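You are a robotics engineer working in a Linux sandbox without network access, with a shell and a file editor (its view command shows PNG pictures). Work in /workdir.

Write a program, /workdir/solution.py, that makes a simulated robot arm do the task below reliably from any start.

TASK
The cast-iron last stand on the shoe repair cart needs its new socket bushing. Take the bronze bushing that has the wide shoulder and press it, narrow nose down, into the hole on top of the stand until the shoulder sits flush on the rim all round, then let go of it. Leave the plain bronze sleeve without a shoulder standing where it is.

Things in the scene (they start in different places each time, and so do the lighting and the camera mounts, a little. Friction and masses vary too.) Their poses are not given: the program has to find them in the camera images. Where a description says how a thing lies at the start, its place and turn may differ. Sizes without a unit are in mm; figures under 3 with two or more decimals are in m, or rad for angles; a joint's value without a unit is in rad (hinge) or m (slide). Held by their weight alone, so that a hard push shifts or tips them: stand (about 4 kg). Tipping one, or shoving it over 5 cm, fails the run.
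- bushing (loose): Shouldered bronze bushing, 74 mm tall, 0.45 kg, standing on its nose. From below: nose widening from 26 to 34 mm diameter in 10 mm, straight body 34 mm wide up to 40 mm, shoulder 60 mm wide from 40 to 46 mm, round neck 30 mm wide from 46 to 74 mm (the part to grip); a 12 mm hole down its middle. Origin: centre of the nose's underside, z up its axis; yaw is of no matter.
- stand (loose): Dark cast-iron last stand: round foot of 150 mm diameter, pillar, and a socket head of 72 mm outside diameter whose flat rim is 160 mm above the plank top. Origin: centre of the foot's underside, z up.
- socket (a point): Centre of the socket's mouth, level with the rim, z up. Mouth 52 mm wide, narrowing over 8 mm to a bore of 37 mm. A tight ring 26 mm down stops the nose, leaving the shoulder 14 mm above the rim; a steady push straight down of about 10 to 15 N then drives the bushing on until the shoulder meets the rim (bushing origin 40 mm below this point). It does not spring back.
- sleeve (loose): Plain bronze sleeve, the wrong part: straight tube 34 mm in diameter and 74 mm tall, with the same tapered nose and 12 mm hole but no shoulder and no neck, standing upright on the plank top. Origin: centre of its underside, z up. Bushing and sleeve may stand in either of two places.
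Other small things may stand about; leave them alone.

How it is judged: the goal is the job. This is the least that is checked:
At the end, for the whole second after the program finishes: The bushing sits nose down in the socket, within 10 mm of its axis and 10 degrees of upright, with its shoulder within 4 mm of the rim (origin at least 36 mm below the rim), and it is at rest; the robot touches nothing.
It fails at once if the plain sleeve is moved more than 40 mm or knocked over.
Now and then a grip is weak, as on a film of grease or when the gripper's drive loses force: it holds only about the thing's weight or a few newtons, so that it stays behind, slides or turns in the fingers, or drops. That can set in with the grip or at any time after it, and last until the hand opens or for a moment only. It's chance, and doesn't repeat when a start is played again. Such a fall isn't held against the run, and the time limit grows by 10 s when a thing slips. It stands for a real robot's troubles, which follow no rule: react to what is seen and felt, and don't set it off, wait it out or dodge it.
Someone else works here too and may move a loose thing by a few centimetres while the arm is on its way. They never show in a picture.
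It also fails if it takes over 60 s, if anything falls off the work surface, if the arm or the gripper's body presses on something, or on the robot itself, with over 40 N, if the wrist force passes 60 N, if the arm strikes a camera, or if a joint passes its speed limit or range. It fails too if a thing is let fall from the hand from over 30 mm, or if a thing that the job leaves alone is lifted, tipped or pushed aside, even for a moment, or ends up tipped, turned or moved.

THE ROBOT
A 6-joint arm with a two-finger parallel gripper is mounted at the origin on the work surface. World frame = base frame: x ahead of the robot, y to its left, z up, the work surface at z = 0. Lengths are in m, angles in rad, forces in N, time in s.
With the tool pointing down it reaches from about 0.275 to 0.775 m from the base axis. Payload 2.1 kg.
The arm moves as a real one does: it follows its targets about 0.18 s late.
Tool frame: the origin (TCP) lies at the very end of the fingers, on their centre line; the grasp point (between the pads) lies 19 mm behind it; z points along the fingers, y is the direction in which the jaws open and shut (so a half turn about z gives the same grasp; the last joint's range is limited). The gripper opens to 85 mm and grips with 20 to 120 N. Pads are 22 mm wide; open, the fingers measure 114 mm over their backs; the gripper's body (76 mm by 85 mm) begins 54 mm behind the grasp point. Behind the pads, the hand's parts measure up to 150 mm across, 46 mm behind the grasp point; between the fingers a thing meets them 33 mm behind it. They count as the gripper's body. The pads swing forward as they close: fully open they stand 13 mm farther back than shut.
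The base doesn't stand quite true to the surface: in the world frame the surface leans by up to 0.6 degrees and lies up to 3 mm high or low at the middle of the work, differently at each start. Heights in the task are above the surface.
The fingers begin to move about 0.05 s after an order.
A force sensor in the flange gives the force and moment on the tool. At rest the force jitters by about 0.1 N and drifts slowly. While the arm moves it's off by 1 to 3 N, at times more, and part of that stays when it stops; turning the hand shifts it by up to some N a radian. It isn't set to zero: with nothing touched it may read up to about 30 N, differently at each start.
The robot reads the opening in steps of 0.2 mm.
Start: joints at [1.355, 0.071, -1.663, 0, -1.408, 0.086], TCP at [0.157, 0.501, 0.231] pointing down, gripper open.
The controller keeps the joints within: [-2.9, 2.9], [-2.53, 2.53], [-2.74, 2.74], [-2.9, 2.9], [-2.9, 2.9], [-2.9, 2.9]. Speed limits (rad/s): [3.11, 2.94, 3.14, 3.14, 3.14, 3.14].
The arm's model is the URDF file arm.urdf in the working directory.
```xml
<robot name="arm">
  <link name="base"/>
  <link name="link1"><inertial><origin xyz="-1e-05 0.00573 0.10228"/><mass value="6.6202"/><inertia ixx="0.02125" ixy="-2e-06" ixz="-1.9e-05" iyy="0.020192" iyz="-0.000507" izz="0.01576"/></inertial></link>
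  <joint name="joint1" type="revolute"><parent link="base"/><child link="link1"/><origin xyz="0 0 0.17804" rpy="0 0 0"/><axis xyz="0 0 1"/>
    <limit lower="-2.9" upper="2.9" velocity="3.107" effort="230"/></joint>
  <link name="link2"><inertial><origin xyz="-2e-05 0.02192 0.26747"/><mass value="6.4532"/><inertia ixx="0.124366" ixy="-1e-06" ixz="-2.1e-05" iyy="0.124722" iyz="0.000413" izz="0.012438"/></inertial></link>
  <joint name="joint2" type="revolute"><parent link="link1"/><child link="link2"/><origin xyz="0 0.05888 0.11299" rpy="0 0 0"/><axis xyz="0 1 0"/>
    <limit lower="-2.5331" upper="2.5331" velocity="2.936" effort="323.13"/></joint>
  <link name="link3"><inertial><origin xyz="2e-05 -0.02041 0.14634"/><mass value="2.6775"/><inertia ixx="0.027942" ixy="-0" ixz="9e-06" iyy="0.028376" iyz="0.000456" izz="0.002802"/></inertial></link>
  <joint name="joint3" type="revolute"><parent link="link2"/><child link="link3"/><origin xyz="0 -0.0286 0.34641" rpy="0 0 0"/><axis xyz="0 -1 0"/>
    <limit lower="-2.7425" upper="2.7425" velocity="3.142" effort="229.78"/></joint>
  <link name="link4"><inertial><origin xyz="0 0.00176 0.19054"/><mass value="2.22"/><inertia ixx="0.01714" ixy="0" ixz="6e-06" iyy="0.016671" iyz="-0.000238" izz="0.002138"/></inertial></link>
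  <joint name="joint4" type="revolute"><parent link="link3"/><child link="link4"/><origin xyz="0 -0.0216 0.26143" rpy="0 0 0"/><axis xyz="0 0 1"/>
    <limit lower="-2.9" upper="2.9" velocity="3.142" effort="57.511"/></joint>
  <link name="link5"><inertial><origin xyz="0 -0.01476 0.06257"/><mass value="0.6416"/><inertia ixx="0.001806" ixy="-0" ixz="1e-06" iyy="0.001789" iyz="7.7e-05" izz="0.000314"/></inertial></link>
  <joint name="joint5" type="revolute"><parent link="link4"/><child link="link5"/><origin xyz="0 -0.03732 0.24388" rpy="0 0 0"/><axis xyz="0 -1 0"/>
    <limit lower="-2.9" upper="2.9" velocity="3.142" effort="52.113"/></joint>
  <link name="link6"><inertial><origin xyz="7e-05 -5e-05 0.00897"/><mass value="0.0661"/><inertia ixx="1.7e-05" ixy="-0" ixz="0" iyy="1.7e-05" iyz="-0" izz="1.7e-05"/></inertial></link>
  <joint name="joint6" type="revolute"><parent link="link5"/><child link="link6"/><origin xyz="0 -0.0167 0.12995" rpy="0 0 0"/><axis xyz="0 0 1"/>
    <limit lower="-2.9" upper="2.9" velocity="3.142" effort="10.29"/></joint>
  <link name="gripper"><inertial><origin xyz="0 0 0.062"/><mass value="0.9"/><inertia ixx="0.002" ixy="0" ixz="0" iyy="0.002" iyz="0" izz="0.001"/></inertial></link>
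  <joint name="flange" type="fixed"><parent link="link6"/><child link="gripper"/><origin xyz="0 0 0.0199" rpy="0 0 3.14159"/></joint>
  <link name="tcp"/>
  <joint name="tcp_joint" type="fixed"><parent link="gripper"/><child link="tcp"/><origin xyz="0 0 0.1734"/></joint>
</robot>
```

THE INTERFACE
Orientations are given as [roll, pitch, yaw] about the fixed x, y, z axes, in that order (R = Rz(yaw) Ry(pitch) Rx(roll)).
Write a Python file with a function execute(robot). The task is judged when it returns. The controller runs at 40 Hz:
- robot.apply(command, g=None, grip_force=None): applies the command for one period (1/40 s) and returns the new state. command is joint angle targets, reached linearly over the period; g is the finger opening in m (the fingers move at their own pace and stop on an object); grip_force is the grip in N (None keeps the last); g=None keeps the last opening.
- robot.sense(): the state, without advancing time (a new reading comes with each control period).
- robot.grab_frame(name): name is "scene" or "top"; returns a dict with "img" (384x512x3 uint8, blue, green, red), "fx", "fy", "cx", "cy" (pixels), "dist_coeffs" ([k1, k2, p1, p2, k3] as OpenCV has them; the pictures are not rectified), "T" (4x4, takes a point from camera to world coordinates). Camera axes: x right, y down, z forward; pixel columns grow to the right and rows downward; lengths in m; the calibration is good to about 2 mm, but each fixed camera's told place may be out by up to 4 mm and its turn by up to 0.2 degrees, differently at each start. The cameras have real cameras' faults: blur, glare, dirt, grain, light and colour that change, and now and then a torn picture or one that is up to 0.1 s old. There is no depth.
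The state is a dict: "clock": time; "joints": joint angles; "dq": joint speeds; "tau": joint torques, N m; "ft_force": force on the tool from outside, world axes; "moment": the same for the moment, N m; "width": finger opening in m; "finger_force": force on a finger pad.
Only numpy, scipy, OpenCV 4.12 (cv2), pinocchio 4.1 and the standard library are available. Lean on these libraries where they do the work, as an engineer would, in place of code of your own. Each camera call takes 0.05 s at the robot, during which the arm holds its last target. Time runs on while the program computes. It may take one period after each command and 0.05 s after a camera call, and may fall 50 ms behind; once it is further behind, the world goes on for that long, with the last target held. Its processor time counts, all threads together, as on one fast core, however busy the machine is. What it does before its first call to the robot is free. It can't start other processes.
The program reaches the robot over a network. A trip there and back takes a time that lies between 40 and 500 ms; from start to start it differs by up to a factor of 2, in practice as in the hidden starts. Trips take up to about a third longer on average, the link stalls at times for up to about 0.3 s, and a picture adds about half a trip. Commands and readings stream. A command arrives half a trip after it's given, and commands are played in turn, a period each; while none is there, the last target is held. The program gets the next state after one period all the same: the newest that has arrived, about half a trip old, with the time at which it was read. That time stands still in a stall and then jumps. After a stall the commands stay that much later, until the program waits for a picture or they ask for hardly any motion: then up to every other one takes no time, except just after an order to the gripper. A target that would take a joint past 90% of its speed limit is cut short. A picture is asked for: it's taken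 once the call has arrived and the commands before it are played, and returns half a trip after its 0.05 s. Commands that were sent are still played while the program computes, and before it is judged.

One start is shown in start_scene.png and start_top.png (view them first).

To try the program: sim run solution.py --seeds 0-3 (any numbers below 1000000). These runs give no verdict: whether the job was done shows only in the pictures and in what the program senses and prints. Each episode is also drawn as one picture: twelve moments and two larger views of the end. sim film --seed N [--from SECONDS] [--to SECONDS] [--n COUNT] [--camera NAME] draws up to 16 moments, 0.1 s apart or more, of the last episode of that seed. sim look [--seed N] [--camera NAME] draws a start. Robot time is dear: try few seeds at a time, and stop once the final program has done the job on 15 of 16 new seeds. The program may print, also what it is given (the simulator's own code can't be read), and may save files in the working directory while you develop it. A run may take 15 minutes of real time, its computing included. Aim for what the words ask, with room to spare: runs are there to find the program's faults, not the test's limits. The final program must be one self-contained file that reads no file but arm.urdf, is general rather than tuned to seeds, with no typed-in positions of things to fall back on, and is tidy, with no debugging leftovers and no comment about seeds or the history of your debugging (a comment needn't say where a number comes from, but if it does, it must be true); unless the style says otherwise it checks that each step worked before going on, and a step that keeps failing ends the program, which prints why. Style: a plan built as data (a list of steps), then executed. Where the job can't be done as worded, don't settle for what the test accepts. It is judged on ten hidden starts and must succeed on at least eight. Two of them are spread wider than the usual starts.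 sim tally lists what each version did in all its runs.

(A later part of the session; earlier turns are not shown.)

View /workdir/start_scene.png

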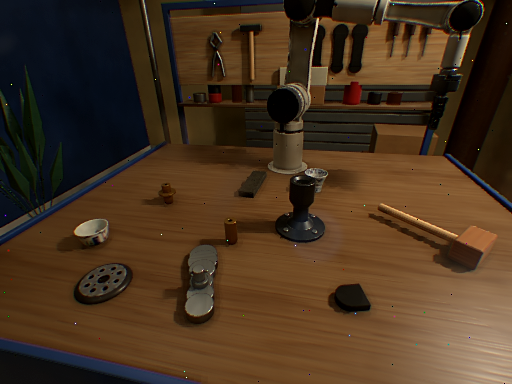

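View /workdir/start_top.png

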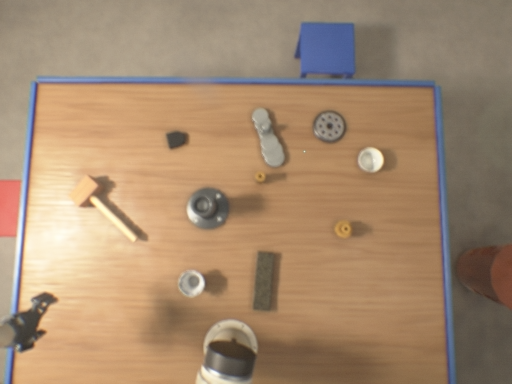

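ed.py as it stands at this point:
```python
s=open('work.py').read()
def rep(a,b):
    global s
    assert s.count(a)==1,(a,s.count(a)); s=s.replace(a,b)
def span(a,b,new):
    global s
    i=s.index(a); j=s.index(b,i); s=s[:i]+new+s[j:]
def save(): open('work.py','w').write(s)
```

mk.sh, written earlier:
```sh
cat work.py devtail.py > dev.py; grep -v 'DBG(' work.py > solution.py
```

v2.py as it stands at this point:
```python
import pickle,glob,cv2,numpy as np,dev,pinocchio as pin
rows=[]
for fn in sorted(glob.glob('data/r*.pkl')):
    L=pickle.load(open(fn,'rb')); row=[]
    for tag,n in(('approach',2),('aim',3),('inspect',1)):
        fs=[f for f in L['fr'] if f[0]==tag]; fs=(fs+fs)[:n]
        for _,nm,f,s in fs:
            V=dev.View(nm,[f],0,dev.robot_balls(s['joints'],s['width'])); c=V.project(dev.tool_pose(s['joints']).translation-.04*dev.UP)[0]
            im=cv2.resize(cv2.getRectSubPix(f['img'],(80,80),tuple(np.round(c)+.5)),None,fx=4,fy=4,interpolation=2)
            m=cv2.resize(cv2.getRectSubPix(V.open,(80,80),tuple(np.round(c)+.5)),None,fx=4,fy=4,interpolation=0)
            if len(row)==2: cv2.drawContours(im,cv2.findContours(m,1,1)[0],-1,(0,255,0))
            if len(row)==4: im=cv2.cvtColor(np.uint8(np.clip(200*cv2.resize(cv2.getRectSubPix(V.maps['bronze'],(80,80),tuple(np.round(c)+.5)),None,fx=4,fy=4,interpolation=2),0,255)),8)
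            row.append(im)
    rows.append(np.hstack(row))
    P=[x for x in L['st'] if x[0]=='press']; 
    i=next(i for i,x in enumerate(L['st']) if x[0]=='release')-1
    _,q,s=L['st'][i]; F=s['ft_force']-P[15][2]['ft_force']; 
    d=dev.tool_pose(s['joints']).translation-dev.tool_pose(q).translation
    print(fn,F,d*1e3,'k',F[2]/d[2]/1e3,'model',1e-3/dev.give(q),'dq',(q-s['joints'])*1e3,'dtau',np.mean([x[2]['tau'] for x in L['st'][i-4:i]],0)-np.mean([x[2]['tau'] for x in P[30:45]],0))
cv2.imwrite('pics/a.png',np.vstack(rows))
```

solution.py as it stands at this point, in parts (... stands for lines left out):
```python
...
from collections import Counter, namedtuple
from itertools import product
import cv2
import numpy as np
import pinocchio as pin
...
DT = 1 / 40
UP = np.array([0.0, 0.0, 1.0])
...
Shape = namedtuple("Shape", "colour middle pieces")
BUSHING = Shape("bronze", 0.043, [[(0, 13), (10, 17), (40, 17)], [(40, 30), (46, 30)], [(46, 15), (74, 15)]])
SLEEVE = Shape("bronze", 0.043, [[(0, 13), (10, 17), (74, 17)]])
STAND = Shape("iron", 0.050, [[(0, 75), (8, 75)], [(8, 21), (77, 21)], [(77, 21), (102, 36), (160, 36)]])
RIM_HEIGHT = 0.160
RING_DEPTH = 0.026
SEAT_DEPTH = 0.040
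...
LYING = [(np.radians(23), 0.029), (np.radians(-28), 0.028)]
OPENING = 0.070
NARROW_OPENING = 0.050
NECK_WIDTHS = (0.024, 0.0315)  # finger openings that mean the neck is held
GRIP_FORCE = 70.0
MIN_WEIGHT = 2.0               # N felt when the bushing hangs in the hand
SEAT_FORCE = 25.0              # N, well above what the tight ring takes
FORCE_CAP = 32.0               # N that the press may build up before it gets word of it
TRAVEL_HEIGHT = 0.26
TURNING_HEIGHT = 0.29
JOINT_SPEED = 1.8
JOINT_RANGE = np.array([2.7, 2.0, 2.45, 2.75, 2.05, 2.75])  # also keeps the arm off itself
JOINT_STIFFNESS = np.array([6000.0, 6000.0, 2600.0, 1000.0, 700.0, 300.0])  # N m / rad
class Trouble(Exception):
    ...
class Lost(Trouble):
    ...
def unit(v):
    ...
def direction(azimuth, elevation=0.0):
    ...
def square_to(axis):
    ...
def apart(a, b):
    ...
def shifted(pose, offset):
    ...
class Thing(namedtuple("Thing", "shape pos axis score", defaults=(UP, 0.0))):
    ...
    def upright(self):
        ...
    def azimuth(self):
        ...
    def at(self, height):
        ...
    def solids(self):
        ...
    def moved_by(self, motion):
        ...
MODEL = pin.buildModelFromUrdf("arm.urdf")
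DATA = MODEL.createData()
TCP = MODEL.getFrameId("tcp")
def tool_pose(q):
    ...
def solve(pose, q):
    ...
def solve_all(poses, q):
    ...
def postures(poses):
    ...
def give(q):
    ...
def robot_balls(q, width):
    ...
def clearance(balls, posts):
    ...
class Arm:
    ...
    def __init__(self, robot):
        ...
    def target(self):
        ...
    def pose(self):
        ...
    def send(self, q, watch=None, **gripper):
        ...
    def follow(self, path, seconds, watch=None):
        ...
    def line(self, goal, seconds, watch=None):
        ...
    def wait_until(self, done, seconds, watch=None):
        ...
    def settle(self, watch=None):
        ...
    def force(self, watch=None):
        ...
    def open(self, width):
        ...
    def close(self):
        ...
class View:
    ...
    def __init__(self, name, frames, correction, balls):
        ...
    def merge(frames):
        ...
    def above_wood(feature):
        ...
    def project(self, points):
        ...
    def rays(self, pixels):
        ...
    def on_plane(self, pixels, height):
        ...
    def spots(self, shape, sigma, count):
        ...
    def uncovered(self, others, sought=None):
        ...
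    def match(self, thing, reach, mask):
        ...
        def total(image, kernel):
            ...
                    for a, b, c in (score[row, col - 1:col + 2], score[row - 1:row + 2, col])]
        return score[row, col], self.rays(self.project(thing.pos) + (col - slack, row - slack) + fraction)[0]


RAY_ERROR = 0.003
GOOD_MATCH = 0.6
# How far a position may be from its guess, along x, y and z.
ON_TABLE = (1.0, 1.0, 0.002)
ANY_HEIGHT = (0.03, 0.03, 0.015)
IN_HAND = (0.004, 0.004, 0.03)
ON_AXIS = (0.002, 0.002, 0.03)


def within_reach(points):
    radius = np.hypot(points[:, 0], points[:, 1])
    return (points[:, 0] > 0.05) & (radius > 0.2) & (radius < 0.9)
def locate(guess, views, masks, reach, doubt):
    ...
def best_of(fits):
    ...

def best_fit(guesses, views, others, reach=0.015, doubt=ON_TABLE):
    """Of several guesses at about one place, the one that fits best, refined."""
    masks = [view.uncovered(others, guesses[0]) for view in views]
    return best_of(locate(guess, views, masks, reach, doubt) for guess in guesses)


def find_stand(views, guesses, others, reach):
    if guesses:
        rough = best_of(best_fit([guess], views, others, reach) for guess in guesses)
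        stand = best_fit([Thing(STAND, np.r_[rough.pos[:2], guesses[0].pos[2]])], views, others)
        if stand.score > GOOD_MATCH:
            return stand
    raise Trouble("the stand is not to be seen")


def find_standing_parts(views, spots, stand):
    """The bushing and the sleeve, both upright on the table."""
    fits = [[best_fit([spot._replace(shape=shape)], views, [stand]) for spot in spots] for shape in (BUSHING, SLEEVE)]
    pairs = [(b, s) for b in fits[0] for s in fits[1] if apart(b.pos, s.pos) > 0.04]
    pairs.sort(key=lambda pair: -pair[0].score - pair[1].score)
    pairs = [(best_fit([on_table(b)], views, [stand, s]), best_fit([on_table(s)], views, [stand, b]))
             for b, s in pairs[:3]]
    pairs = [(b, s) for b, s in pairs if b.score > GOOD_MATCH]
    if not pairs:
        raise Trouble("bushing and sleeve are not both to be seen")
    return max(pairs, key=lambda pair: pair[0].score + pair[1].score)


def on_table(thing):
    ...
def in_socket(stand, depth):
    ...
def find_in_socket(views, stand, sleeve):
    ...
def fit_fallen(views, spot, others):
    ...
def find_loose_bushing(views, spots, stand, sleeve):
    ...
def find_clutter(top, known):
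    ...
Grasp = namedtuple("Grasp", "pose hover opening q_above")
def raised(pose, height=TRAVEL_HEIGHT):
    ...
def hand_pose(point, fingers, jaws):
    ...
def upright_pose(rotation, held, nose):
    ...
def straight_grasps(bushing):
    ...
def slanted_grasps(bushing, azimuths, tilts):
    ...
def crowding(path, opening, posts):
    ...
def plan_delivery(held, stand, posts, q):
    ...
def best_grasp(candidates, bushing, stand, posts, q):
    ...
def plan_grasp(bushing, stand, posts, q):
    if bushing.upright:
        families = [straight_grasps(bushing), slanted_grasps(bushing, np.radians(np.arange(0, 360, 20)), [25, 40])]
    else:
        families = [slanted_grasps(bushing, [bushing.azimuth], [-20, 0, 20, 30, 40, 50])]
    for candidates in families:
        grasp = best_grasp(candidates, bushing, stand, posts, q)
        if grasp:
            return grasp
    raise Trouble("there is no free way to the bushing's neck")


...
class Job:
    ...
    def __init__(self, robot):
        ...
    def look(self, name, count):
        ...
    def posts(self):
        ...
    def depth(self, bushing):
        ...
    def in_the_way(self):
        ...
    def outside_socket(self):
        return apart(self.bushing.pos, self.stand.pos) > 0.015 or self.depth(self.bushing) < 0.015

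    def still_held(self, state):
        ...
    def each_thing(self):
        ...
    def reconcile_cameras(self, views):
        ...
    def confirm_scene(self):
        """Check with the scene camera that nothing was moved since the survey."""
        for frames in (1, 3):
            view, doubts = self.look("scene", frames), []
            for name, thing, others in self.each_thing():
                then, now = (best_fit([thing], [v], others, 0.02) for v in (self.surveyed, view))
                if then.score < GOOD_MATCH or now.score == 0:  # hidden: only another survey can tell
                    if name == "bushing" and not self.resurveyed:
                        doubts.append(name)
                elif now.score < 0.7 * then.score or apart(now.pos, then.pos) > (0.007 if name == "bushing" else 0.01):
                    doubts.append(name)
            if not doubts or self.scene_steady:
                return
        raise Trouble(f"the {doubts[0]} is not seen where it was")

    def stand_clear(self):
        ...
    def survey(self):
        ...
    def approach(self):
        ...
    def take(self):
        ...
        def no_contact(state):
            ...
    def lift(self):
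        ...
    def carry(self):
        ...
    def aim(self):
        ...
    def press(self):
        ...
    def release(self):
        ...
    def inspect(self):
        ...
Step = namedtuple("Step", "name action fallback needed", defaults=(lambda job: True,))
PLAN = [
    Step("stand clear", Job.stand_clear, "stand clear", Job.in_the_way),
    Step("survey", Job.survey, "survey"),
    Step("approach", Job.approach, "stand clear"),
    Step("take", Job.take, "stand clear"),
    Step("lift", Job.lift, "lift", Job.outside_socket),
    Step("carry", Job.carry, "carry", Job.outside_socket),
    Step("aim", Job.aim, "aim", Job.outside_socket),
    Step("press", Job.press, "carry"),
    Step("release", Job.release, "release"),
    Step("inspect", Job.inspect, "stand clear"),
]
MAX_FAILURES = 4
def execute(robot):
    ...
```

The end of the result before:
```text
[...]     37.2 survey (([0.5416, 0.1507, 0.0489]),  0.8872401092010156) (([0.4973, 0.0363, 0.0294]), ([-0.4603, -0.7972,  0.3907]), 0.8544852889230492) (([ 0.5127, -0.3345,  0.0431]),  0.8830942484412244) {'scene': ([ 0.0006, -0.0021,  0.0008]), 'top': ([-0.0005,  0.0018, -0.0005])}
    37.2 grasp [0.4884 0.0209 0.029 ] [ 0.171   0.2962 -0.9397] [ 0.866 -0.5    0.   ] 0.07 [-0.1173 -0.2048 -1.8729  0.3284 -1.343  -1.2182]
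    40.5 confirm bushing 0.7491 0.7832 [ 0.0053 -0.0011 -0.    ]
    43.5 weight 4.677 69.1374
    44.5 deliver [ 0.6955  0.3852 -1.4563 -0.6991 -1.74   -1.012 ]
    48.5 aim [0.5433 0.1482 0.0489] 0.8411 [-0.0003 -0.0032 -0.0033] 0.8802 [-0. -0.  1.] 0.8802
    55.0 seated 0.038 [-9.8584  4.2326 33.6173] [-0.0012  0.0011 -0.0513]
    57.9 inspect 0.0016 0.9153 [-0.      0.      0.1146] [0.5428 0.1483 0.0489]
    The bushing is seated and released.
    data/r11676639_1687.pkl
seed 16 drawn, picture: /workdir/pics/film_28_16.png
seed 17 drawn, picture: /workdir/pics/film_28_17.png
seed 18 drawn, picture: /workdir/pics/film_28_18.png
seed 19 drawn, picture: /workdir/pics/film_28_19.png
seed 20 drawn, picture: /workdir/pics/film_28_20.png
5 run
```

```bash
cd /workdir; python3 -c "
import cv2,numpy as np,pickle
r=[]
for f in ['r11823657_722','r11687734_1521','r11656453_1413','r11676639_1687']:
    fr=[x for x in pickle.load(open('data/'+f+'.pkl','rb'))['fr'] if x[0]=='survey'][-6:]
    r.append(np.hstack([cv2.resize(np.uint8(np.mean([x[2]['img'] for x in fr[:3]],0))[140:270,150:400],None,fx=3.5,fy=3.5,interpolation=2),cv2.resize(np.uint8(np.mean([x[2]['img'] for x in fr[3:]],0))[140:270,130:380],None,fx=3.5,fy=3.5,interpolation=2)]))
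cv2.imwrite('pics/a.png',np.vstack(r))
for e in pickle.load(open('data/r11676639_1687.pkl','rb'))['ev']:
  if 'sleeve' in e[1] or 'STEP' in e[1]: print(e)"
```

View /workdir/pics/a.png

```text
(0.0, "('STEP', 'survey')")
(2.0333, "('STEP', 'approach')")
(5.7583, "('confirm', 'sleeve', 0.8292382898023667, 0.7507980851547856, array([-0.0007,  0.    ,  0.    ]))")
(6.825, "('confirm', 'sleeve', 0.8292382898023667, 0.7599232678228356, array([-0.0011,  0.0002,  0.    ]))")
(6.825, "('STEP', 'stand clear')")
(9.7333, "('STEP', 'survey')")
(12.425, "('STEP', 'approach')")
(15.2167, "('confirm', 'sleeve', 0.81557385608351, 0.7617101850663177, array([-0.0027, -0.0013,  0.    ]))")
(15.2167, "('STEP', 'take')")
(17.2333, "('STEP', 'lift')")
(19.1583, "('STEP', 'carry')")
(20.4167, "('STEP', 'aim')")
(20.675, "('STEP', 'stand clear')")
(24.25, "('STEP', 'survey')")
(26.9417, "('STEP', 'approach')")
(30.4083, "('confirm', 'sleeve', 0.8687850890327651, 0.5780597029846087, array([ 0.0022,  0.0127, -0.    ]))")
(31.3167, "('confirm', 'sleeve', 0.8687850890327651, 0.5676632156313554, array([ 0.0015,  0.0128, -0.    ]))")
(31.3167, "('STEP', 'stand clear')")
(34.5833, "('STEP', 'survey')")
(37.225, "('STEP', 'approach')")
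(40.5, "('confirm', 'sleeve', 0.8250655894755389, 0.8818116597086155, array([ 0.0029, -0.0005, -0.    ]))")
(40.5, "('STEP', 'take')")
(42.5333, "('STEP', 'lift')")
(44.4667, "('STEP', 'carry')")
(46.9667, "('STEP', 'aim')")
(49.1167, "('STEP', 'press')")
(55.0, "('STEP', 'release')")
(56.9917, "('STEP', 'inspect')")
```

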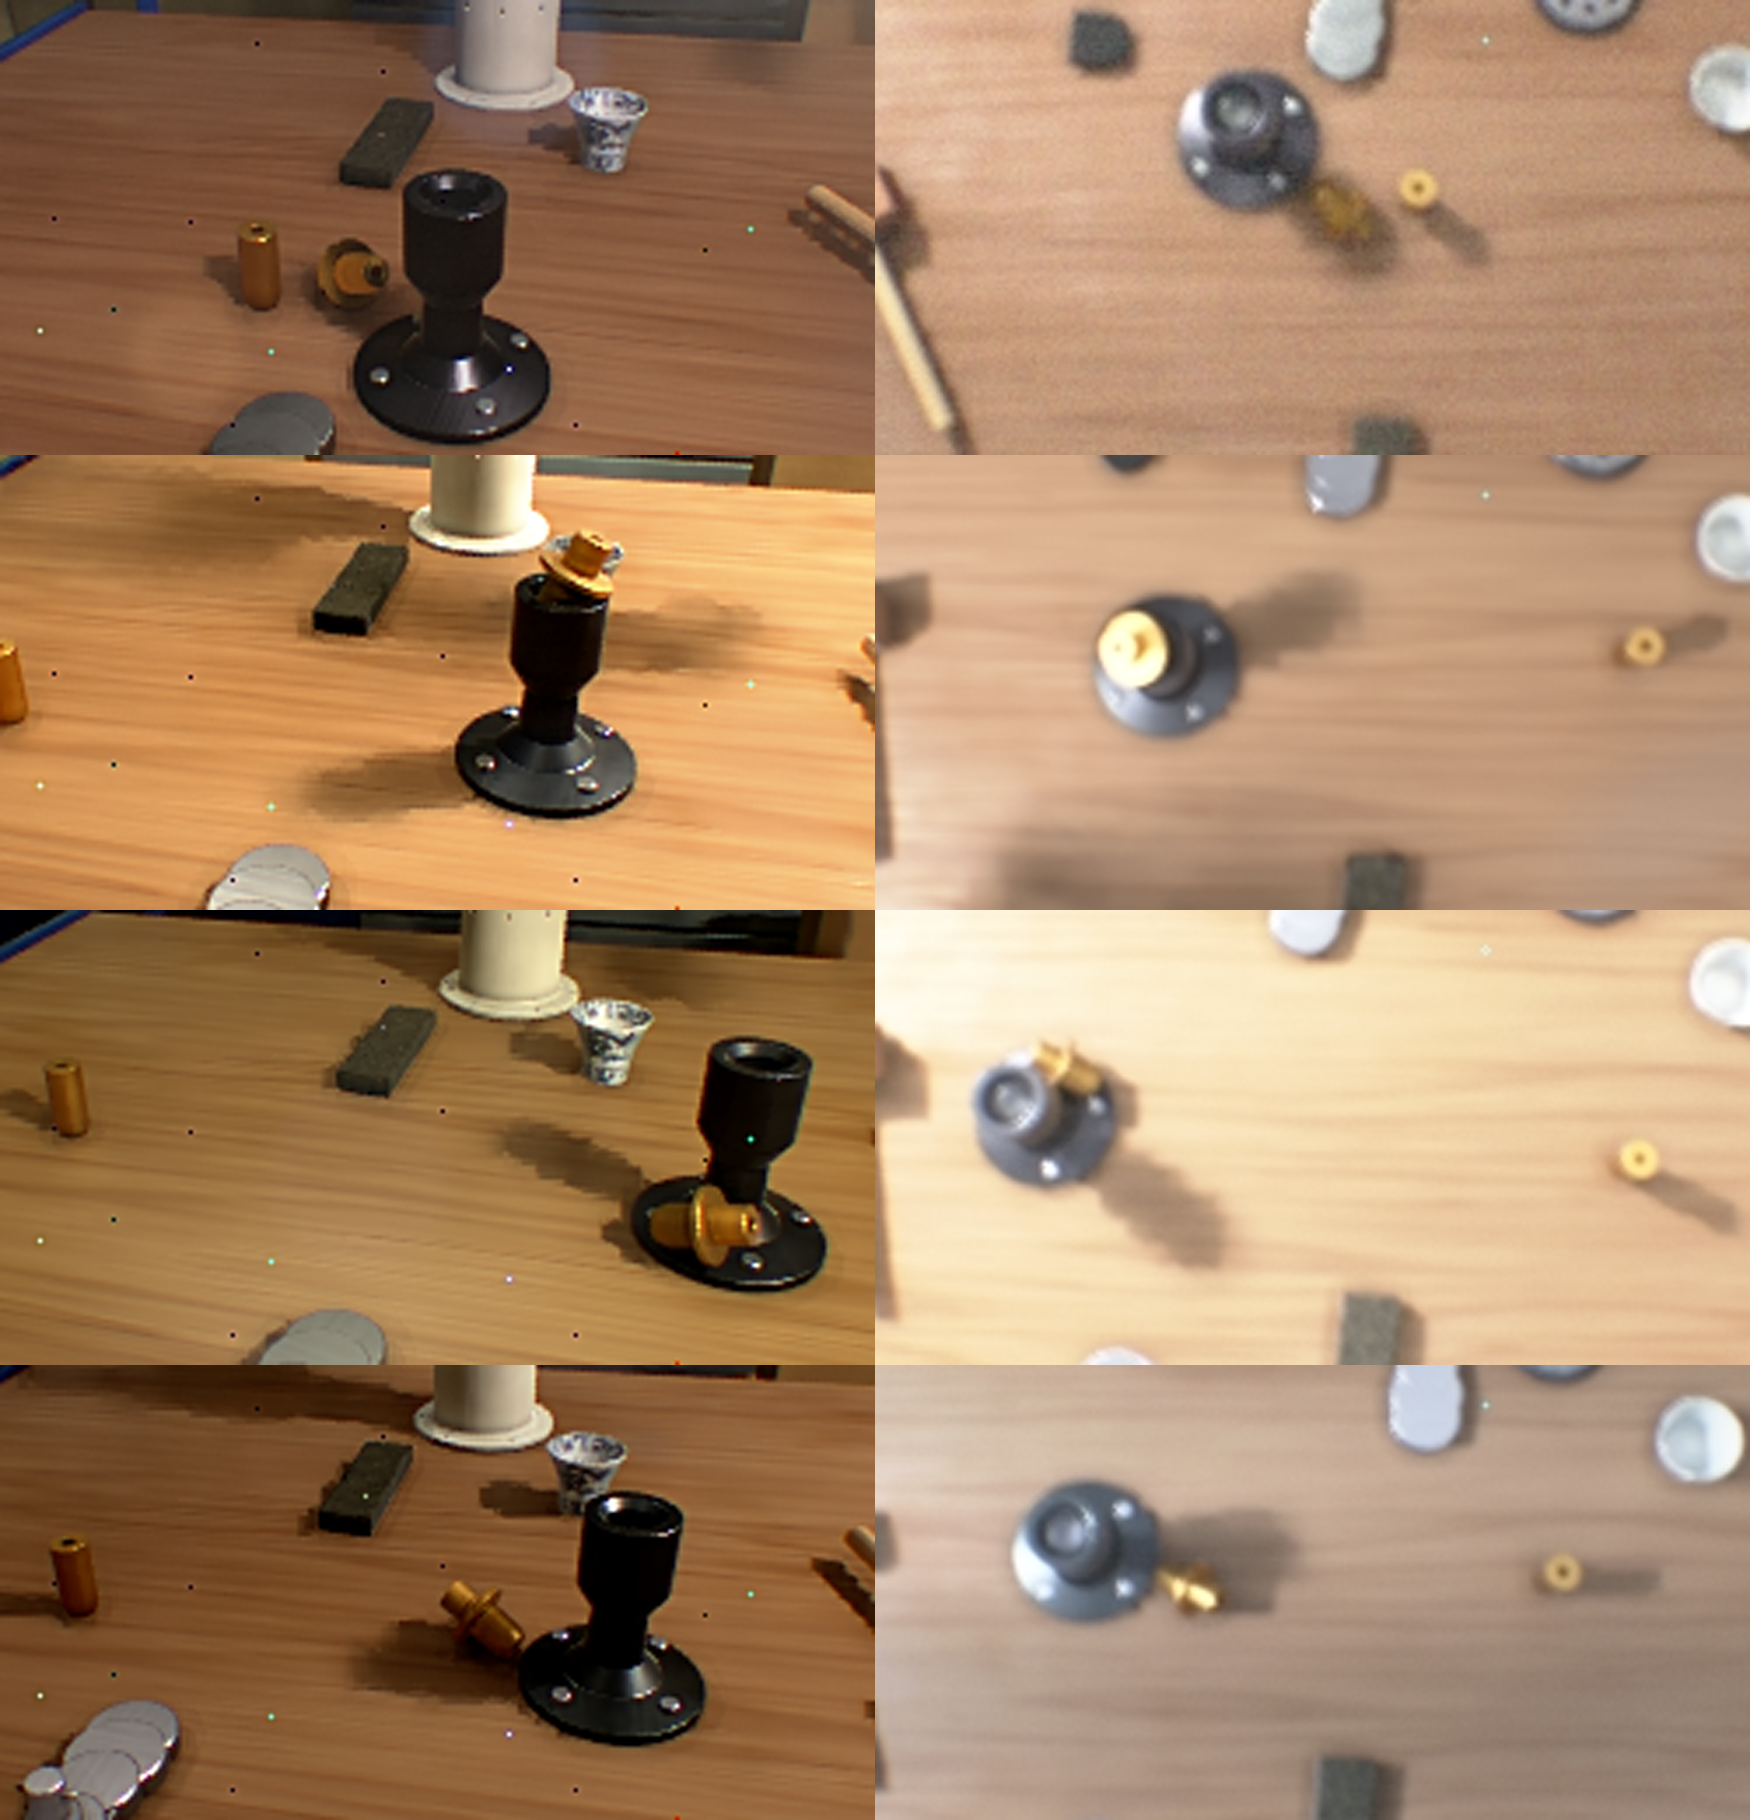

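```bash
cd /workdir; cat > dbg.py <<'E'
from dev import *
b=Thing(BUSHING,np.array([0.5328,-0.0851,0.0276]),np.array([-0.5675,-0.6764,-0.4695])); st=Thing(STAND,np.array([.62,.0174,.0483]))
posts=np.array([(0,0,.1,.15),(.62,.0174,.036,.16),(.62,.0174,.075,.008),(.5532,-.1571,.019,.076)])
for pose,l,c in slanted_grasps(b,[b.azimuth],[0,20,30,40,50]):
    h=shifted(pose,-l*pose.rotation[:,2]); p=next(postures([raised(h),h,pose]),None)
    print(pose.rotation[:,2],p and (p[2],[clearance(robot_balls(x,w),posts) for x in p[1:] for w in(.05,.042)],plan_delivery(b.moved_by(pose.inverse()),st,posts,p[0])))
E
python3 dbg.py; sed -n '/^def find_in_socket/,/^# ---.*grasp planning/p;/def survey/,/def take/p' work.py
```

```text
[ 0.2198  0.262  -0.9397] (array([-0.3029,  0.2563, -1.9386,  0.4315, -0.8553,  1.6953]), [0.0009143126454167084, 0.004913281740032379, -0.021, -0.018810160718551388], array([ 0.532 ,  0.643 , -1.7237, -1.5387, -1.7982,  2.3575]))
[ 0.2198  0.262  -0.9397] (array([-0.3029,  0.2563, -1.9386,  0.4315, -0.8553, -1.4463]), [0.0009143126454165418, 0.00491328174003222, -0.021, -0.018810160718551346], array([ 0.532 ,  0.643 , -1.7237, -1.5387, -1.7982, -0.7841]))
[ 0.3214  0.383  -0.866 ] (array([-0.4165,  0.2687, -1.9572,  0.6734, -0.8792,  1.4225]), [0.0024158062266865423, 0.006244821781359924, -0.021, -0.018351318137431506], array([ 0.55  ,  0.5476, -1.7251, -1.4135, -1.7009,  2.2865]))
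[ 0.3214  0.383  -0.866 ] (array([-0.4165,  0.2687, -1.9572,  0.6734, -0.8792, -1.7191]), [0.002415806226686563, 0.006244821781360049, -0.021, -0.01835131813743164], array([ 0.55  ,  0.5476, -1.7251, -1.4135, -1.7009, -0.8551]))
[ 0.4131  0.4924 -0.766 ] (array([-0.5295,  0.3185, -1.9597,  0.8911, -0.9523,  1.1671]), [0.006585581756048229, 0.010007412299633088, -0.0179574878483714, -0.014758825002064501], array([ 0.5066,  0.7302, -1.3247, -1.1287, -1.9   ,  2.1838]))
[ 0.4131  0.4924 -0.766 ] (array([-0.5295,  0.3185, -1.9597,  0.8911, -0.9523, -1.9745]), [0.006585581756048125, 0.010007412299633102, -0.01795748784837151, -0.014758825002064612], array([ 0.5066,  0.7302, -1.3247, -1.1287, -1.9   , -0.9577]))
[ 0.4924  0.5869 -0.6428] (array([-0.6316,  0.4036, -1.9454,  1.0663, -1.0616,  0.9508]), [0.01187372859908759, 0.014885148710526068, -0.012465094799443611, -0.009843481987230791], array([ 0.4957,  0.654 , -1.3171, -1.006 , -1.834 ,  2.1461]))
[ 0.4924  0.5869 -0.6428] (array([-0.6316,  0.4036, -1.9454,  1.0663, -1.0616, -2.1908]), [0.01187372859908759, 0.014885148710526068, -0.012465094799443424, -0.009843481987230587], array([ 0.4957,  0.654 , -1.3171, -1.006 , -1.834 , -0.9955]))
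def find_in_socket(views, stand, sleeve):
    return best_fit([in_socket(stand, depth) for depth in (RING_DEPTH, SEAT_DEPTH)], views, [sleeve], 0.02, ON_AXIS)


def fit_fallen(views, spot, others):
    """The pose of a bushing that lies, or leans on something, near a spot."""
    guesses = [Thing(BUSHING, np.r_[spot.pos[:2], height], direction(azimuth, elevation))
               for elevation, height in LYING for azimuth in np.radians(np.arange(0, 360, 10))]
    lying = best_fit(guesses, views, others)
    guesses = [lying._replace(axis=direction(lying.azimuth + turn, elevation))
               for turn in np.radians([-15, 0, 15, 165, 180, 195]) for elevation in np.radians(np.arange(-40, 51, 10))]
    leaning = best_fit(guesses, views, others, doubt=ANY_HEIGHT)
    DBG("fallen", lying.pos, lying.axis, lying.score, leaning.pos, leaning.axis, leaning.score)
    return leaning if leaning.score > lying.score + 0.02 or leaning.pos[2] > lying.pos[2] + 0.004 else lying


def find_loose_bushing(views, spots, stand, sleeve):
    """The bushing wherever it may have got to: in the socket, standing or fallen."""
    others = [stand, sleeve]
    fits = [find_in_socket(views, stand, sleeve)]
    standing = [best_fit([spot], views, others, 0.025) for spot in spots if apart(spot.pos, sleeve.pos) > 0.025]
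    if standing:
        upright = best_of(standing)
        fallen = fit_fallen(views, upright, others)
        if apart(upright.pos, stand.pos) < 0.08:  # on the stand's foot
            upright = best_fit([upright], views, others, doubt=ANY_HEIGHT)
        DBG("loose", fits[0].score, [round(s.score, 2) for s in standing])
        fits.append(fallen if fallen.score > upright.score + 0.01 else upright)
    if best_of(fits).score < GOOD_MATCH:
        raise Trouble("the bushing is not to be seen")
    return best_of(fits)


def find_clutter(top, known):
    """Whatever else is not wood-coloured in the view from above, as posts."""
    grey = top.maps["iron"] * cv2.erode(top.uncovered(known), np.ones((9, 9)))
    rows, cols = np.nonzero(grey[::4, ::4] > 0.4 * np.percentile(grey, 99.5))
    points = top.on_plane(4 * np.c_[cols, rows], 0.03)
    return [(x, y, 0.008, 0.07) for x, y, _ in points[within_reach(points)]]


# ------------------------------------------------------------ grasp planning
    def survey(self):
        views = [self.look("scene", 3), self.look("top", 3)]
        top, before = views[1], (self.stand, self.bushing, self.sleeve)
        spots = top.spots(BUSHING, 3, 8)
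        if self.bushing is None:
            self.stand = find_stand(views, top.spots(STAND, 10, 8), [], 0.04)
            self.bushing, self.sleeve = find_standing_parts(views, spots, self.stand)
            self.reconcile_cameras(views)
        else:
            self.stand = find_stand(views, [self.stand], [in_socket(self.stand, RING_DEPTH)], 0.08)
            nearby = [s._replace(shape=SLEEVE) for s in spots if apart(s.pos, self.sleeve.pos) < 0.08]
            self.sleeve = best_of(best_fit([guess], views, [self.stand]) for guess in [self.sleeve, *nearby])
            self.bushing = find_loose_bushing(views, spots, self.stand, self.sleeve)
            after = (self.stand, self.bushing, self.sleeve)
            self.resurveyed = True
            self.scene_steady = all(apart(a.pos, b.pos) < 0.006 for a, b in zip(before, after))
        self.surveyed = views[0]
        self.clutter = find_clutter(top, [self.stand, self.bushing, self.sleeve])
        DBG("survey", *[(t.pos, t.axis, t.score) for t in (self.stand, self.bushing, self.sleeve)], self.corrections)

    def approach(self):
        arm = self.arm
        self.grasp = plan_grasp(self.bushing, self.stand, self.posts(), arm.q)
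        DBG('grasp', self.grasp.pose.translation, self.grasp.pose.rotation[:, 2], self.grasp.pose.rotation[:, 1], self.grasp.opening, self.grasp.q_above)
        arm.send(arm.q, g=self.grasp.opening)
        arm.follow([self.grasp.q_above], 1.0)
        arm.line(self.grasp.hover, 0.9)
        arm.settle()
        self.confirm_scene()

    def take(self):
```

```bash
cd /workdir; python3 - <<'E'
from ed import *
span("def fit_fallen","def find_clutter",'''def find_cocked(views, stand, sleeve):
    """A bushing that has caught at a slant in the socket's mouth."""
    shown, mouth = in_socket(stand, RING_DEPTH).shape, stand.at(RIM_HEIGHT - 0.005)
    axes = [direction(*angles) for angles in product(np.radians(np.arange(0, 360, 20)), np.radians([55, 65, 75]))]
    return best_fit([Thing(shown, mouth + 0.028 * axis, axis) for axis in axes], views, [sleeve], doubt=ANY_HEIGHT)


def find_on_table(views, spot, stand, sleeve):
    """The pose of a bushing that stands, lies or leans on something near a spot."""
    others = [stand, sleeve]
    on_foot = apart(spot.pos, stand.pos) < 0.08
    standing = best_fit([spot], views, others, doubt=ANY_HEIGHT if on_foot else ON_TABLE)
    guesses = [Thing(BUSHING, np.r_[spot.pos[:2], height], direction(azimuth, elevation))
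               for elevation, height in LYING for azimuth in np.radians(np.arange(0, 360, 10))]
    lying = best_fit(guesses, views, others)
    guesses = [lying._replace(axis=direction(lying.azimuth + turn, elevation))
               for turn in np.radians([-15, 0, 15, 165, 180, 195]) for elevation in np.radians(np.arange(-40, 51, 10))]
    leaning = best_fit(guesses, views, others, doubt=ANY_HEIGHT)
    DBG("fallen", standing.score, lying.pos, lying.axis, lying.score, leaning.pos, leaning.axis, leaning.score)
    # Leaning has more freedom to fit, so it must beat the two resting poses by a margin.
    if standing.score > max(lying.score, leaning.score - 0.03):
        return standing
    return leaning if leaning.score > lying.score + 0.02 or leaning.pos[2] > lying.pos[2] + 0.004 else lying


def find_loose_bushing(views, spots, stand, sleeve):
    """The bushing wherever it may have got to."""
    fitted, cocked = find_in_socket(views, stand, sleeve), find_cocked(views, stand, sleeve)
    fits = [cocked if cocked.score > fitted.score + 0.04 and apart(cocked.pos, stand.pos) > 0.005 else fitted]
    spots = [best_fit([s], views, [stand, sleeve], 0.025) for s in spots if apart(s.pos, sleeve.pos) > 0.025]
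    DBG("loose", fitted.score, cocked.score, cocked.pos - stand.pos, cocked.axis, [round(s.score, 2) for s in spots])
    if spots:
        fits.append(find_on_table(views, on_table(best_of(spots)), stand, sleeve))
    if best_of(fits).score < GOOD_MATCH:
        raise Trouble("the bushing is not to be seen")
    return best_of(fits)


''')
rep('''            self.stand = find_stand(views, [self.stand], [in_socket(self.stand, RING_DEPTH)], 0.08)
''','''            self.stand = find_stand(views, [self.stand], [], 0.08)
''')
span("def find_stand","def find_standing_parts",'''def find_stand(views, guesses, others, reach, doubt=SAME_HEIGHT):
    if guesses:
        rough = best_of(best_fit([guess], views, others, reach, SAME_HEIGHT) for guess in guesses)
        stand = best_fit([rough], views, others, doubt=doubt)
        if stand.score > GOOD_MATCH:
            return stand
    raise Trouble("the stand is not to be seen")


''')
rep("top.spots(STAND, 10, 8), [], 0.04)","top.spots(STAND, 10, 8), [], 0.04, ON_TABLE)")
rep("ON_TABLE = (1.0, 1.0, 0.002)\n","ON_TABLE = (1.0, 1.0, 0.002)\nSAME_HEIGHT = (1.0, 1.0, 0.0001)\n")
rep('''            self.bushing = find_loose_bushing(views, spots, self.stand, self.sleeve)
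''','''            self.bushing = find_loose_bushing(views, spots, self.stand, self.sleeve)
            self.stand = find_stand(views, [self.stand], [self.bushing], 0.015)
''')
rep('''            for name, thing, others in self.each_thing():
                then''','''            for name, thing, others in self.each_thing():
                if apart(thing.pos, self.bushing.pos) > 0.2:
                    continue
                then''')
rep("that nothing was moved since the survey","that nothing near the hand was moved since the survey")
rep('''        return apart(self.bushing.pos, self.stand.pos) > 0.015 or self.depth(self.bushing) < 0.015''','''        return not self.bushing.upright or apart(self.bushing.pos, self.stand.pos) > 0.015''')
rep("[-20, 0, 20, 30, 40, 50]","[-20, 0, 20, 30, 40, 50, 60]")
save()
E
sh mk.sh
cat > replay.py <<'E'
import pickle,glob,time,sys,numpy as np,dev
from dev import *
class R:
    def __init__(s,fr): s.fr=list(fr)
    def sense(s): return dict(joints=np.array([1.355,0.071,-1.663,0,-1.408,0.086]),width=.085,clock=0)
    def grab_frame(s,n): return s.fr.pop(0)[2]
D=dev.DBG
for fn in sorted(glob.glob('data/r*.pkl')+glob.glob('data/old/r*.pkl')):
    r=R([f for f in pickle.load(open(fn,'rb'))['fr'] if f[0]=='survey'][:18]); j=Job(r); n=0
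    while len(r.fr)>=6:
        dev.DBG=D if n else (lambda *a:0); j.arm.q=r.fr[0][3]['joints']; t=time.process_time(); j.survey()
        if n: print('   ^',fn,round(time.process_time()-t,2))
        n+=1
E
python3 replay.py | sed 's/array(\[0., 0., 1.\]),//g; s/array//g; s/{.*//' | sed -E 's/([0-9]\.[0-9]{3})[0-9]+/\1/g'
```

```text
0.0 loose 0.929 0.925 [ 0.003 -0.002  0.119] [-0.397  0.144  0.906] [0.04, 0.34, 0.33, 0.32, 0.22, 0.21, 0.3]
0.0 fallen 0.332 [0.408 0.701 0.029 ] [-0.591 -0.705  0.390] 0.411 [0.408 0.702 0.029] [-0.806 -0.564  0.173] 0.425
0.0 survey (([0.478, 0.213, 0.051]),  0.898) (([0.478, 0.211, 0.167]),  0.929) (([ 0.458, -0.156,  0.043]),  0.953) 
   ^ data/old/r11486592_1272.pkl 0.83
0.0 loose 0.923 0.92 [ 0.003 -0.002  0.119] [-0.397  0.144  0.906] [0.25, 0.34, 0.34, 0.31, 0.21, 0.21, 0.32]
0.0 fallen 0.335 [0.408 0.701 0.029 ] [-0.591 -0.705  0.390] 0.413 [0.408 0.701 0.029 ] [-0.806 -0.564  0.173] 0.430
0.0 survey (([0.478, 0.213, 0.051]),  0.898) (([0.478, 0.211, 0.167]),  0.923) (([ 0.458, -0.156,  0.043]),  0.963) 
   ^ data/old/r11486592_1272.pkl 0.82
0.0 loose 0.227 0.283 [-0.028  0.003  0.135] [-0.539   0.196  0.819] [0.95, 0.25, 0.33, 0.27, 0.3, 0.24, 0.42]
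0.0 fallen 0.944 [ 0.486 -0.119  0.032] [-0.865  -0.314  0.390] 0.902 [ 0.489 -0.117   0.044] [-0.640 -0.056   0.766 ] 0.932
0.0 survey (([0.658, 0.009, 0.050]),  0.889) (([ 0.490, -0.117,  0.043]),  0.944) (([ 0.448, -0.302,  0.042]),  0.935) 
   ^ data/old/r11696438_928.pkl 0.76
0.0 loose 0.150 0.239 [-0.006 -0.032  0.135 ] [ 0.099 -0.564  0.819] [0.95, 0.34, 0.41, 0.44, 0.33, 0.38, 0.45]
0.0 fallen 0.956 [ 0.491 -0.247  0.031] [-0.865  -0.314  0.390] 0.888 [ 0.495 -0.244  0.041] [-0.604  -0.219  0.766 ] 0.948
0.0 survey (([0.421 , 0.144, 0.048]),  0.908) (([ 0.496, -0.243,  0.042]),  0.956) (([ 0.431, -0.346,  0.041]),  0.936) 
   ^ data/old/r11902299_2169.pkl 0.73
0.0 loose 0.902 0.883 [ 0.002 -0.003   0.118] [-0.243  0.088  0.965] [0.64, 0.35, 0.41, 0.26, 0.33, 0.37, 0.42]
0.0 fallen -0.1 [0.370 0.139 0.029 ] [0.460 0.797 0.390] -0.095 [0.370 0.139 0.029 ] [0.433 0.75  0.5  ] -0.096
0.0 survey (([0.420, 0.144, 0.048]),  0.910) (([0.421, 0.143, 0.162]),  0.902) (([ 0.431, -0.346,  0.041 ]),  0.938) 
   ^ data/old/r11902299_2169.pkl 0.71
0.0 loose 0.936 0.93 [0.001 0.000 0.125] [-0.422  0.      0.906] [0.3, 0.31, 0.42, 0.3, 0.14, 0.24, 0.41]
0.0 fallen 0.138 [0.039 0.643 0.029 ] [0.797 0.460 0.390] 0.534 [0.026 0.638 0.029] [-0.707 -0.707  0.    ] 0.475
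0.0 survey (([0.502, 0.122, 0.049]),  0.911) (([0.501 , 0.120, 0.172]),  0.936) (([ 0.538, -0.332,  0.040]),  0.955) 
   ^ data/r11596936_863.pkl 0.73
0.0 loose 0.196 0.204 [-0.009  0.007  0.130] [-0.323  0.271  0.906] [0.97, 0.41, 0.41, 0.3, 0.33, 0.3, 0.29]
0.0 fallen 0.973 [ 0.589 -0.238  0.031] [-0.797 -0.460  0.390] 0.931 [ 0.592 -0.234  0.044] [-0.556 -0.321  0.766 ] 0.942
0.0 survey (([0.423, 0.239, 0.049]),  0.938) (([ 0.593, -0.234,  0.043]),  0.973) (([ 0.484, -0.188,  0.043 ]),  0.972) 
   ^ data/r11610071_1455.pkl 0.83
0.0 loose 0.193 0.229 [-0.012  0.010  0.127] [-0.439  0.368  0.819] [0.67, 0.43, 0.28, 0.27, 0.31, 0.28, 0.26]
0.0 fallen 0.674 [ 0.596 -0.293  0.028] [-0.     -0.920  0.390] 0.815 [ 0.596 -0.293  0.028] [-0.     -0.939  0.342 ] 0.813
0.0 survey (([0.423, 0.239, 0.049]),  0.934) (([ 0.596, -0.293,  0.028]), ([-0.    , -0.920,  0.390]), 0.815) (([ 0.484, -0.188,  0.043 ]),  0.969) 
   ^ data/r11610071_1455.pkl 0.83
0.0 loose 0.001 0.006 [ 0.002 -0.015  0.127] [ 0.099 -0.564  0.819] [0.96, 0.31, 0.38, 0.27, 0.34, 0.32, 0.16]
0.0 fallen 0.959 [ 0.609 -0.163  0.031] [ 0.829  0.302  -0.469] 0.915 [ 0.607  -0.163  0.046] [-0.526 -0.368  0.766 ] 0.926
0.0 survey (([0.503, 0.233, 0.049]),  0.888) (([ 0.608 , -0.163,  0.043]),  0.959) (([ 0.468, -0.376,  0.042]),  0.934) 
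   ^ data/r11656453_1413.pkl 0.89
0.0 loose -0.020 0.006 [0.008  0.013 0.127] [0.286 0.496 0.819] [0.71, 0.4, 0.29, 0.29, 0.29, -0.11, 0.38]
0.0 fallen 0.710 [0.551 0.209 0.031] [0.460 0.797 0.390] 0.905 [0.553 0.208 0.038] [0.469 0.813 0.342 ] 0.901
0.0 survey (([0.492, 0.235, 0.049]),  0.719) (([0.553, 0.208, 0.038]), ([0.469, 0.813, 0.342 ]), 0.901) (([ 0.468, -0.376,  0.042]),  0.936) 
   ^ data/r11656453_1413.pkl 0.91
0.0 loose 0.205 0.224 [-0.009  0.007  0.130] [-0.323  0.271  0.906] [0.85, 0.36, 0.3, 0.27, 0.26, 0.19, 0.14]
0.0 fallen 0.858 [ 0.385 -0.205  0.031] [-0.567 -0.676 -0.469] 0.801 [ 0.392 -0.2     0.047] [0.526 0.368 0.766 ] 0.841
0.0 survey (([0.540, 0.149, 0.049]),  0.902) (([ 0.391, -0.201,  0.043]),  0.858) (([ 0.512, -0.334,  0.043 ]),  0.884) 
   ^ data/r11676639_1687.pkl 0.86
0.0 loose 0.267 0.294 [-0.009 -0.000  0.129] [-0.397  0.144  0.906] [0.61, 0.34, 0.17, 0.16, 0.27, 0.3, 0.31]
0.0 fallen 0.622 [0.498  0.036 0.029] [-0.460 -0.797  0.390] 0.845 [0.498 0.036 0.030] [-0.469 -0.813  0.342 ] 0.846
0.0 survey (([0.541, 0.150, 0.049]),  0.881) (([0.498 , 0.036, 0.029]), ([-0.460, -0.797,  0.390]), 0.845) (([ 0.513, -0.335 ,  0.043 ]),  0.904) 
   ^ data/r11676639_1687.pkl 0.88
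0.0 loose 0.707 0.767 [0.009 0.006 0.128] [-0.286  0.496  0.819] [0.16, 0.36, 0.38, 0.31, 0.37, 0.38, 0.3]
0.0 fallen 0.388 [0.494  0.716 0.029 ] [ 0.906 -0.159  0.390] 0.427 [0.496 0.716 0.029] [0.996 0.087 0.    ] 0.466
0.0 survey (([0.513, 0.102, 0.049 ]),  0.891) (([0.522, 0.108, 0.177]), ([-0.286,  0.496,  0.819]), 0.767) (([ 0.538, -0.376,  0.040]),  0.946) 
   ^ data/r11687734_1521.pkl 0.87
0.0 loose 0.728 0.786 [0.009 0.005 0.128] [-0.286  0.496  0.819] [0.17, 0.39, 0.37, 0.38, 0.34, 0.33, 0.27]
0.0 fallen 0.411 [0.902 0.061 0.028 ] [ 0.153 -0.869 -0.469] 0.479 [0.899 0.055 0.027] [ 0.133  -0.754 -0.642] 0.467
0.0 survey (([0.513, 0.102, 0.049 ]),  0.887) (([0.521, 0.107, 0.177]), ([-0.286,  0.496,  0.819]), 0.786) (([ 0.538, -0.376,  0.040]),  0.949) 
   ^ data/r11687734_1521.pkl 0.95
0.0 loose 0.099 0.168 [-0.012  0.010  0.127] [-0.439  0.368  0.819] [0.93, 0.4, 0.39, 0.33, 0.26, 0.27, 0.34]
0.0 fallen 0.927 [ 0.624 -0.085  0.031] [-0.865  -0.314  0.390] 0.892 [ 0.626 -0.084  0.043] [-0.719 -0.262   0.642] 0.906
0.0 survey (([0.639, 0.196, 0.049]),  0.881) (([ 0.628, -0.083 ,  0.042]),  0.927) (([ 0.524, -0.349,  0.042]),  0.937) 
   ^ data/r11751098_1103.pkl 0.85
0.0 loose 0.298 0.323 [-0.018 -0.000  0.140] [ 0.073 -0.416  0.906] [0.97, 0.28, 0.33, 0.31, 0.28, 0.27, 0.31]
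0.0 fallen 0.972 [ 0.363 -0.264  0.031] [-0.865  -0.314  0.390] 0.909 [ 0.367 -0.262  0.039] [-0.604  -0.219  0.766 ] 0.958
0.0 survey (([0.619, 0.017 , 0.048]),  0.895) (([ 0.37  , -0.261,  0.042]),  0.972) (([ 0.552, -0.157,  0.043]),  0.965) 
   ^ data/r11823657_722.pkl 0.78
0.0 loose 0.267 0.274 [-0.011 -0.009  0.126] [-0.539  -0.196  0.819] [0.82, 0.28, 0.34, 0.35, 0.34, 0.27, 0.34]
0.0 fallen 0.814 [ 0.532 -0.085  0.027] [-0.567 -0.676 -0.469] 0.920 [ 0.532 -0.085  0.026] [-0.556 -0.663 -0.5   ] 0.923
0.0 survey (([0.619, 0.017, 0.048]),  0.899) (([ 0.532, -0.085,  0.027]), ([-0.567, -0.676, -0.469]), 0.920) (([ 0.553, -0.157,  0.043]),  0.968) 
   ^ data/r11823657_722.pkl 0.81
0.0 loose 0.105 0.136 [ 0.002 -0.015  0.127] [ 0.099 -0.564  0.819] [0.72, 0.41, 0.03, 0.31, 0.28, 0.29, 0.42]
0.0 fallen 0.715 [0.485 0.007 0.027] [ 0.441  0.764 -0.469] 0.869 [0.484 0.006 0.024] [ 0.383   0.663 -0.642] 0.877
0.0 survey (([0.536, 0.214, 0.051]),  0.898) (([0.485, 0.007, 0.027]), ([ 0.441,  0.764, -0.469]), 0.869) (([ 0.462, -0.276,  0.042]),  0.957) 
   ^ data/r11836764_1163.pkl 0.82
0.0 loose 0.304 0.332 [-0.019  0.023  0.131] [-0.439  0.368  0.819] [0.95, 0.21, 0.34, 0.5, 0.21, 0.34, 0.33]
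0.0 fallen 0.949 [ 0.560 -0.270  0.030] [ 0.764  0.441 -0.469] 0.884 [ 0.557 -0.271  0.042] [-0.556 -0.321  0.766 ] 0.926
0.0 survey (([0.599, 0.054, 0.050]),  0.906) (([ 0.559, -0.270,  0.042]),  0.949) (([ 0.451, -0.164,  0.042]),  0.949) 
   ^ data/r11865995_1369.pkl 0.8
0.0 loose 0.298 0.333 [-0.019  0.023  0.131] [-0.439  0.368  0.819] [0.94, 0.17, 0.39, 0.27, 0.33, 0.33, 0.41]
0.0 fallen 0.945 [ 0.558 -0.265  0.03  ] [ 0.764  0.441 -0.469] 0.903 [ 0.555 -0.266  0.041] [-0.556 -0.321  0.766 ] 0.935
0.0 survey (([0.599, 0.054, 0.050]),  0.905) (([ 0.556, -0.265,  0.042]),  0.945) (([ 0.451, -0.164,  0.042]),  0.954) 
   ^ data/r11865995_1369.pkl 0.78
```

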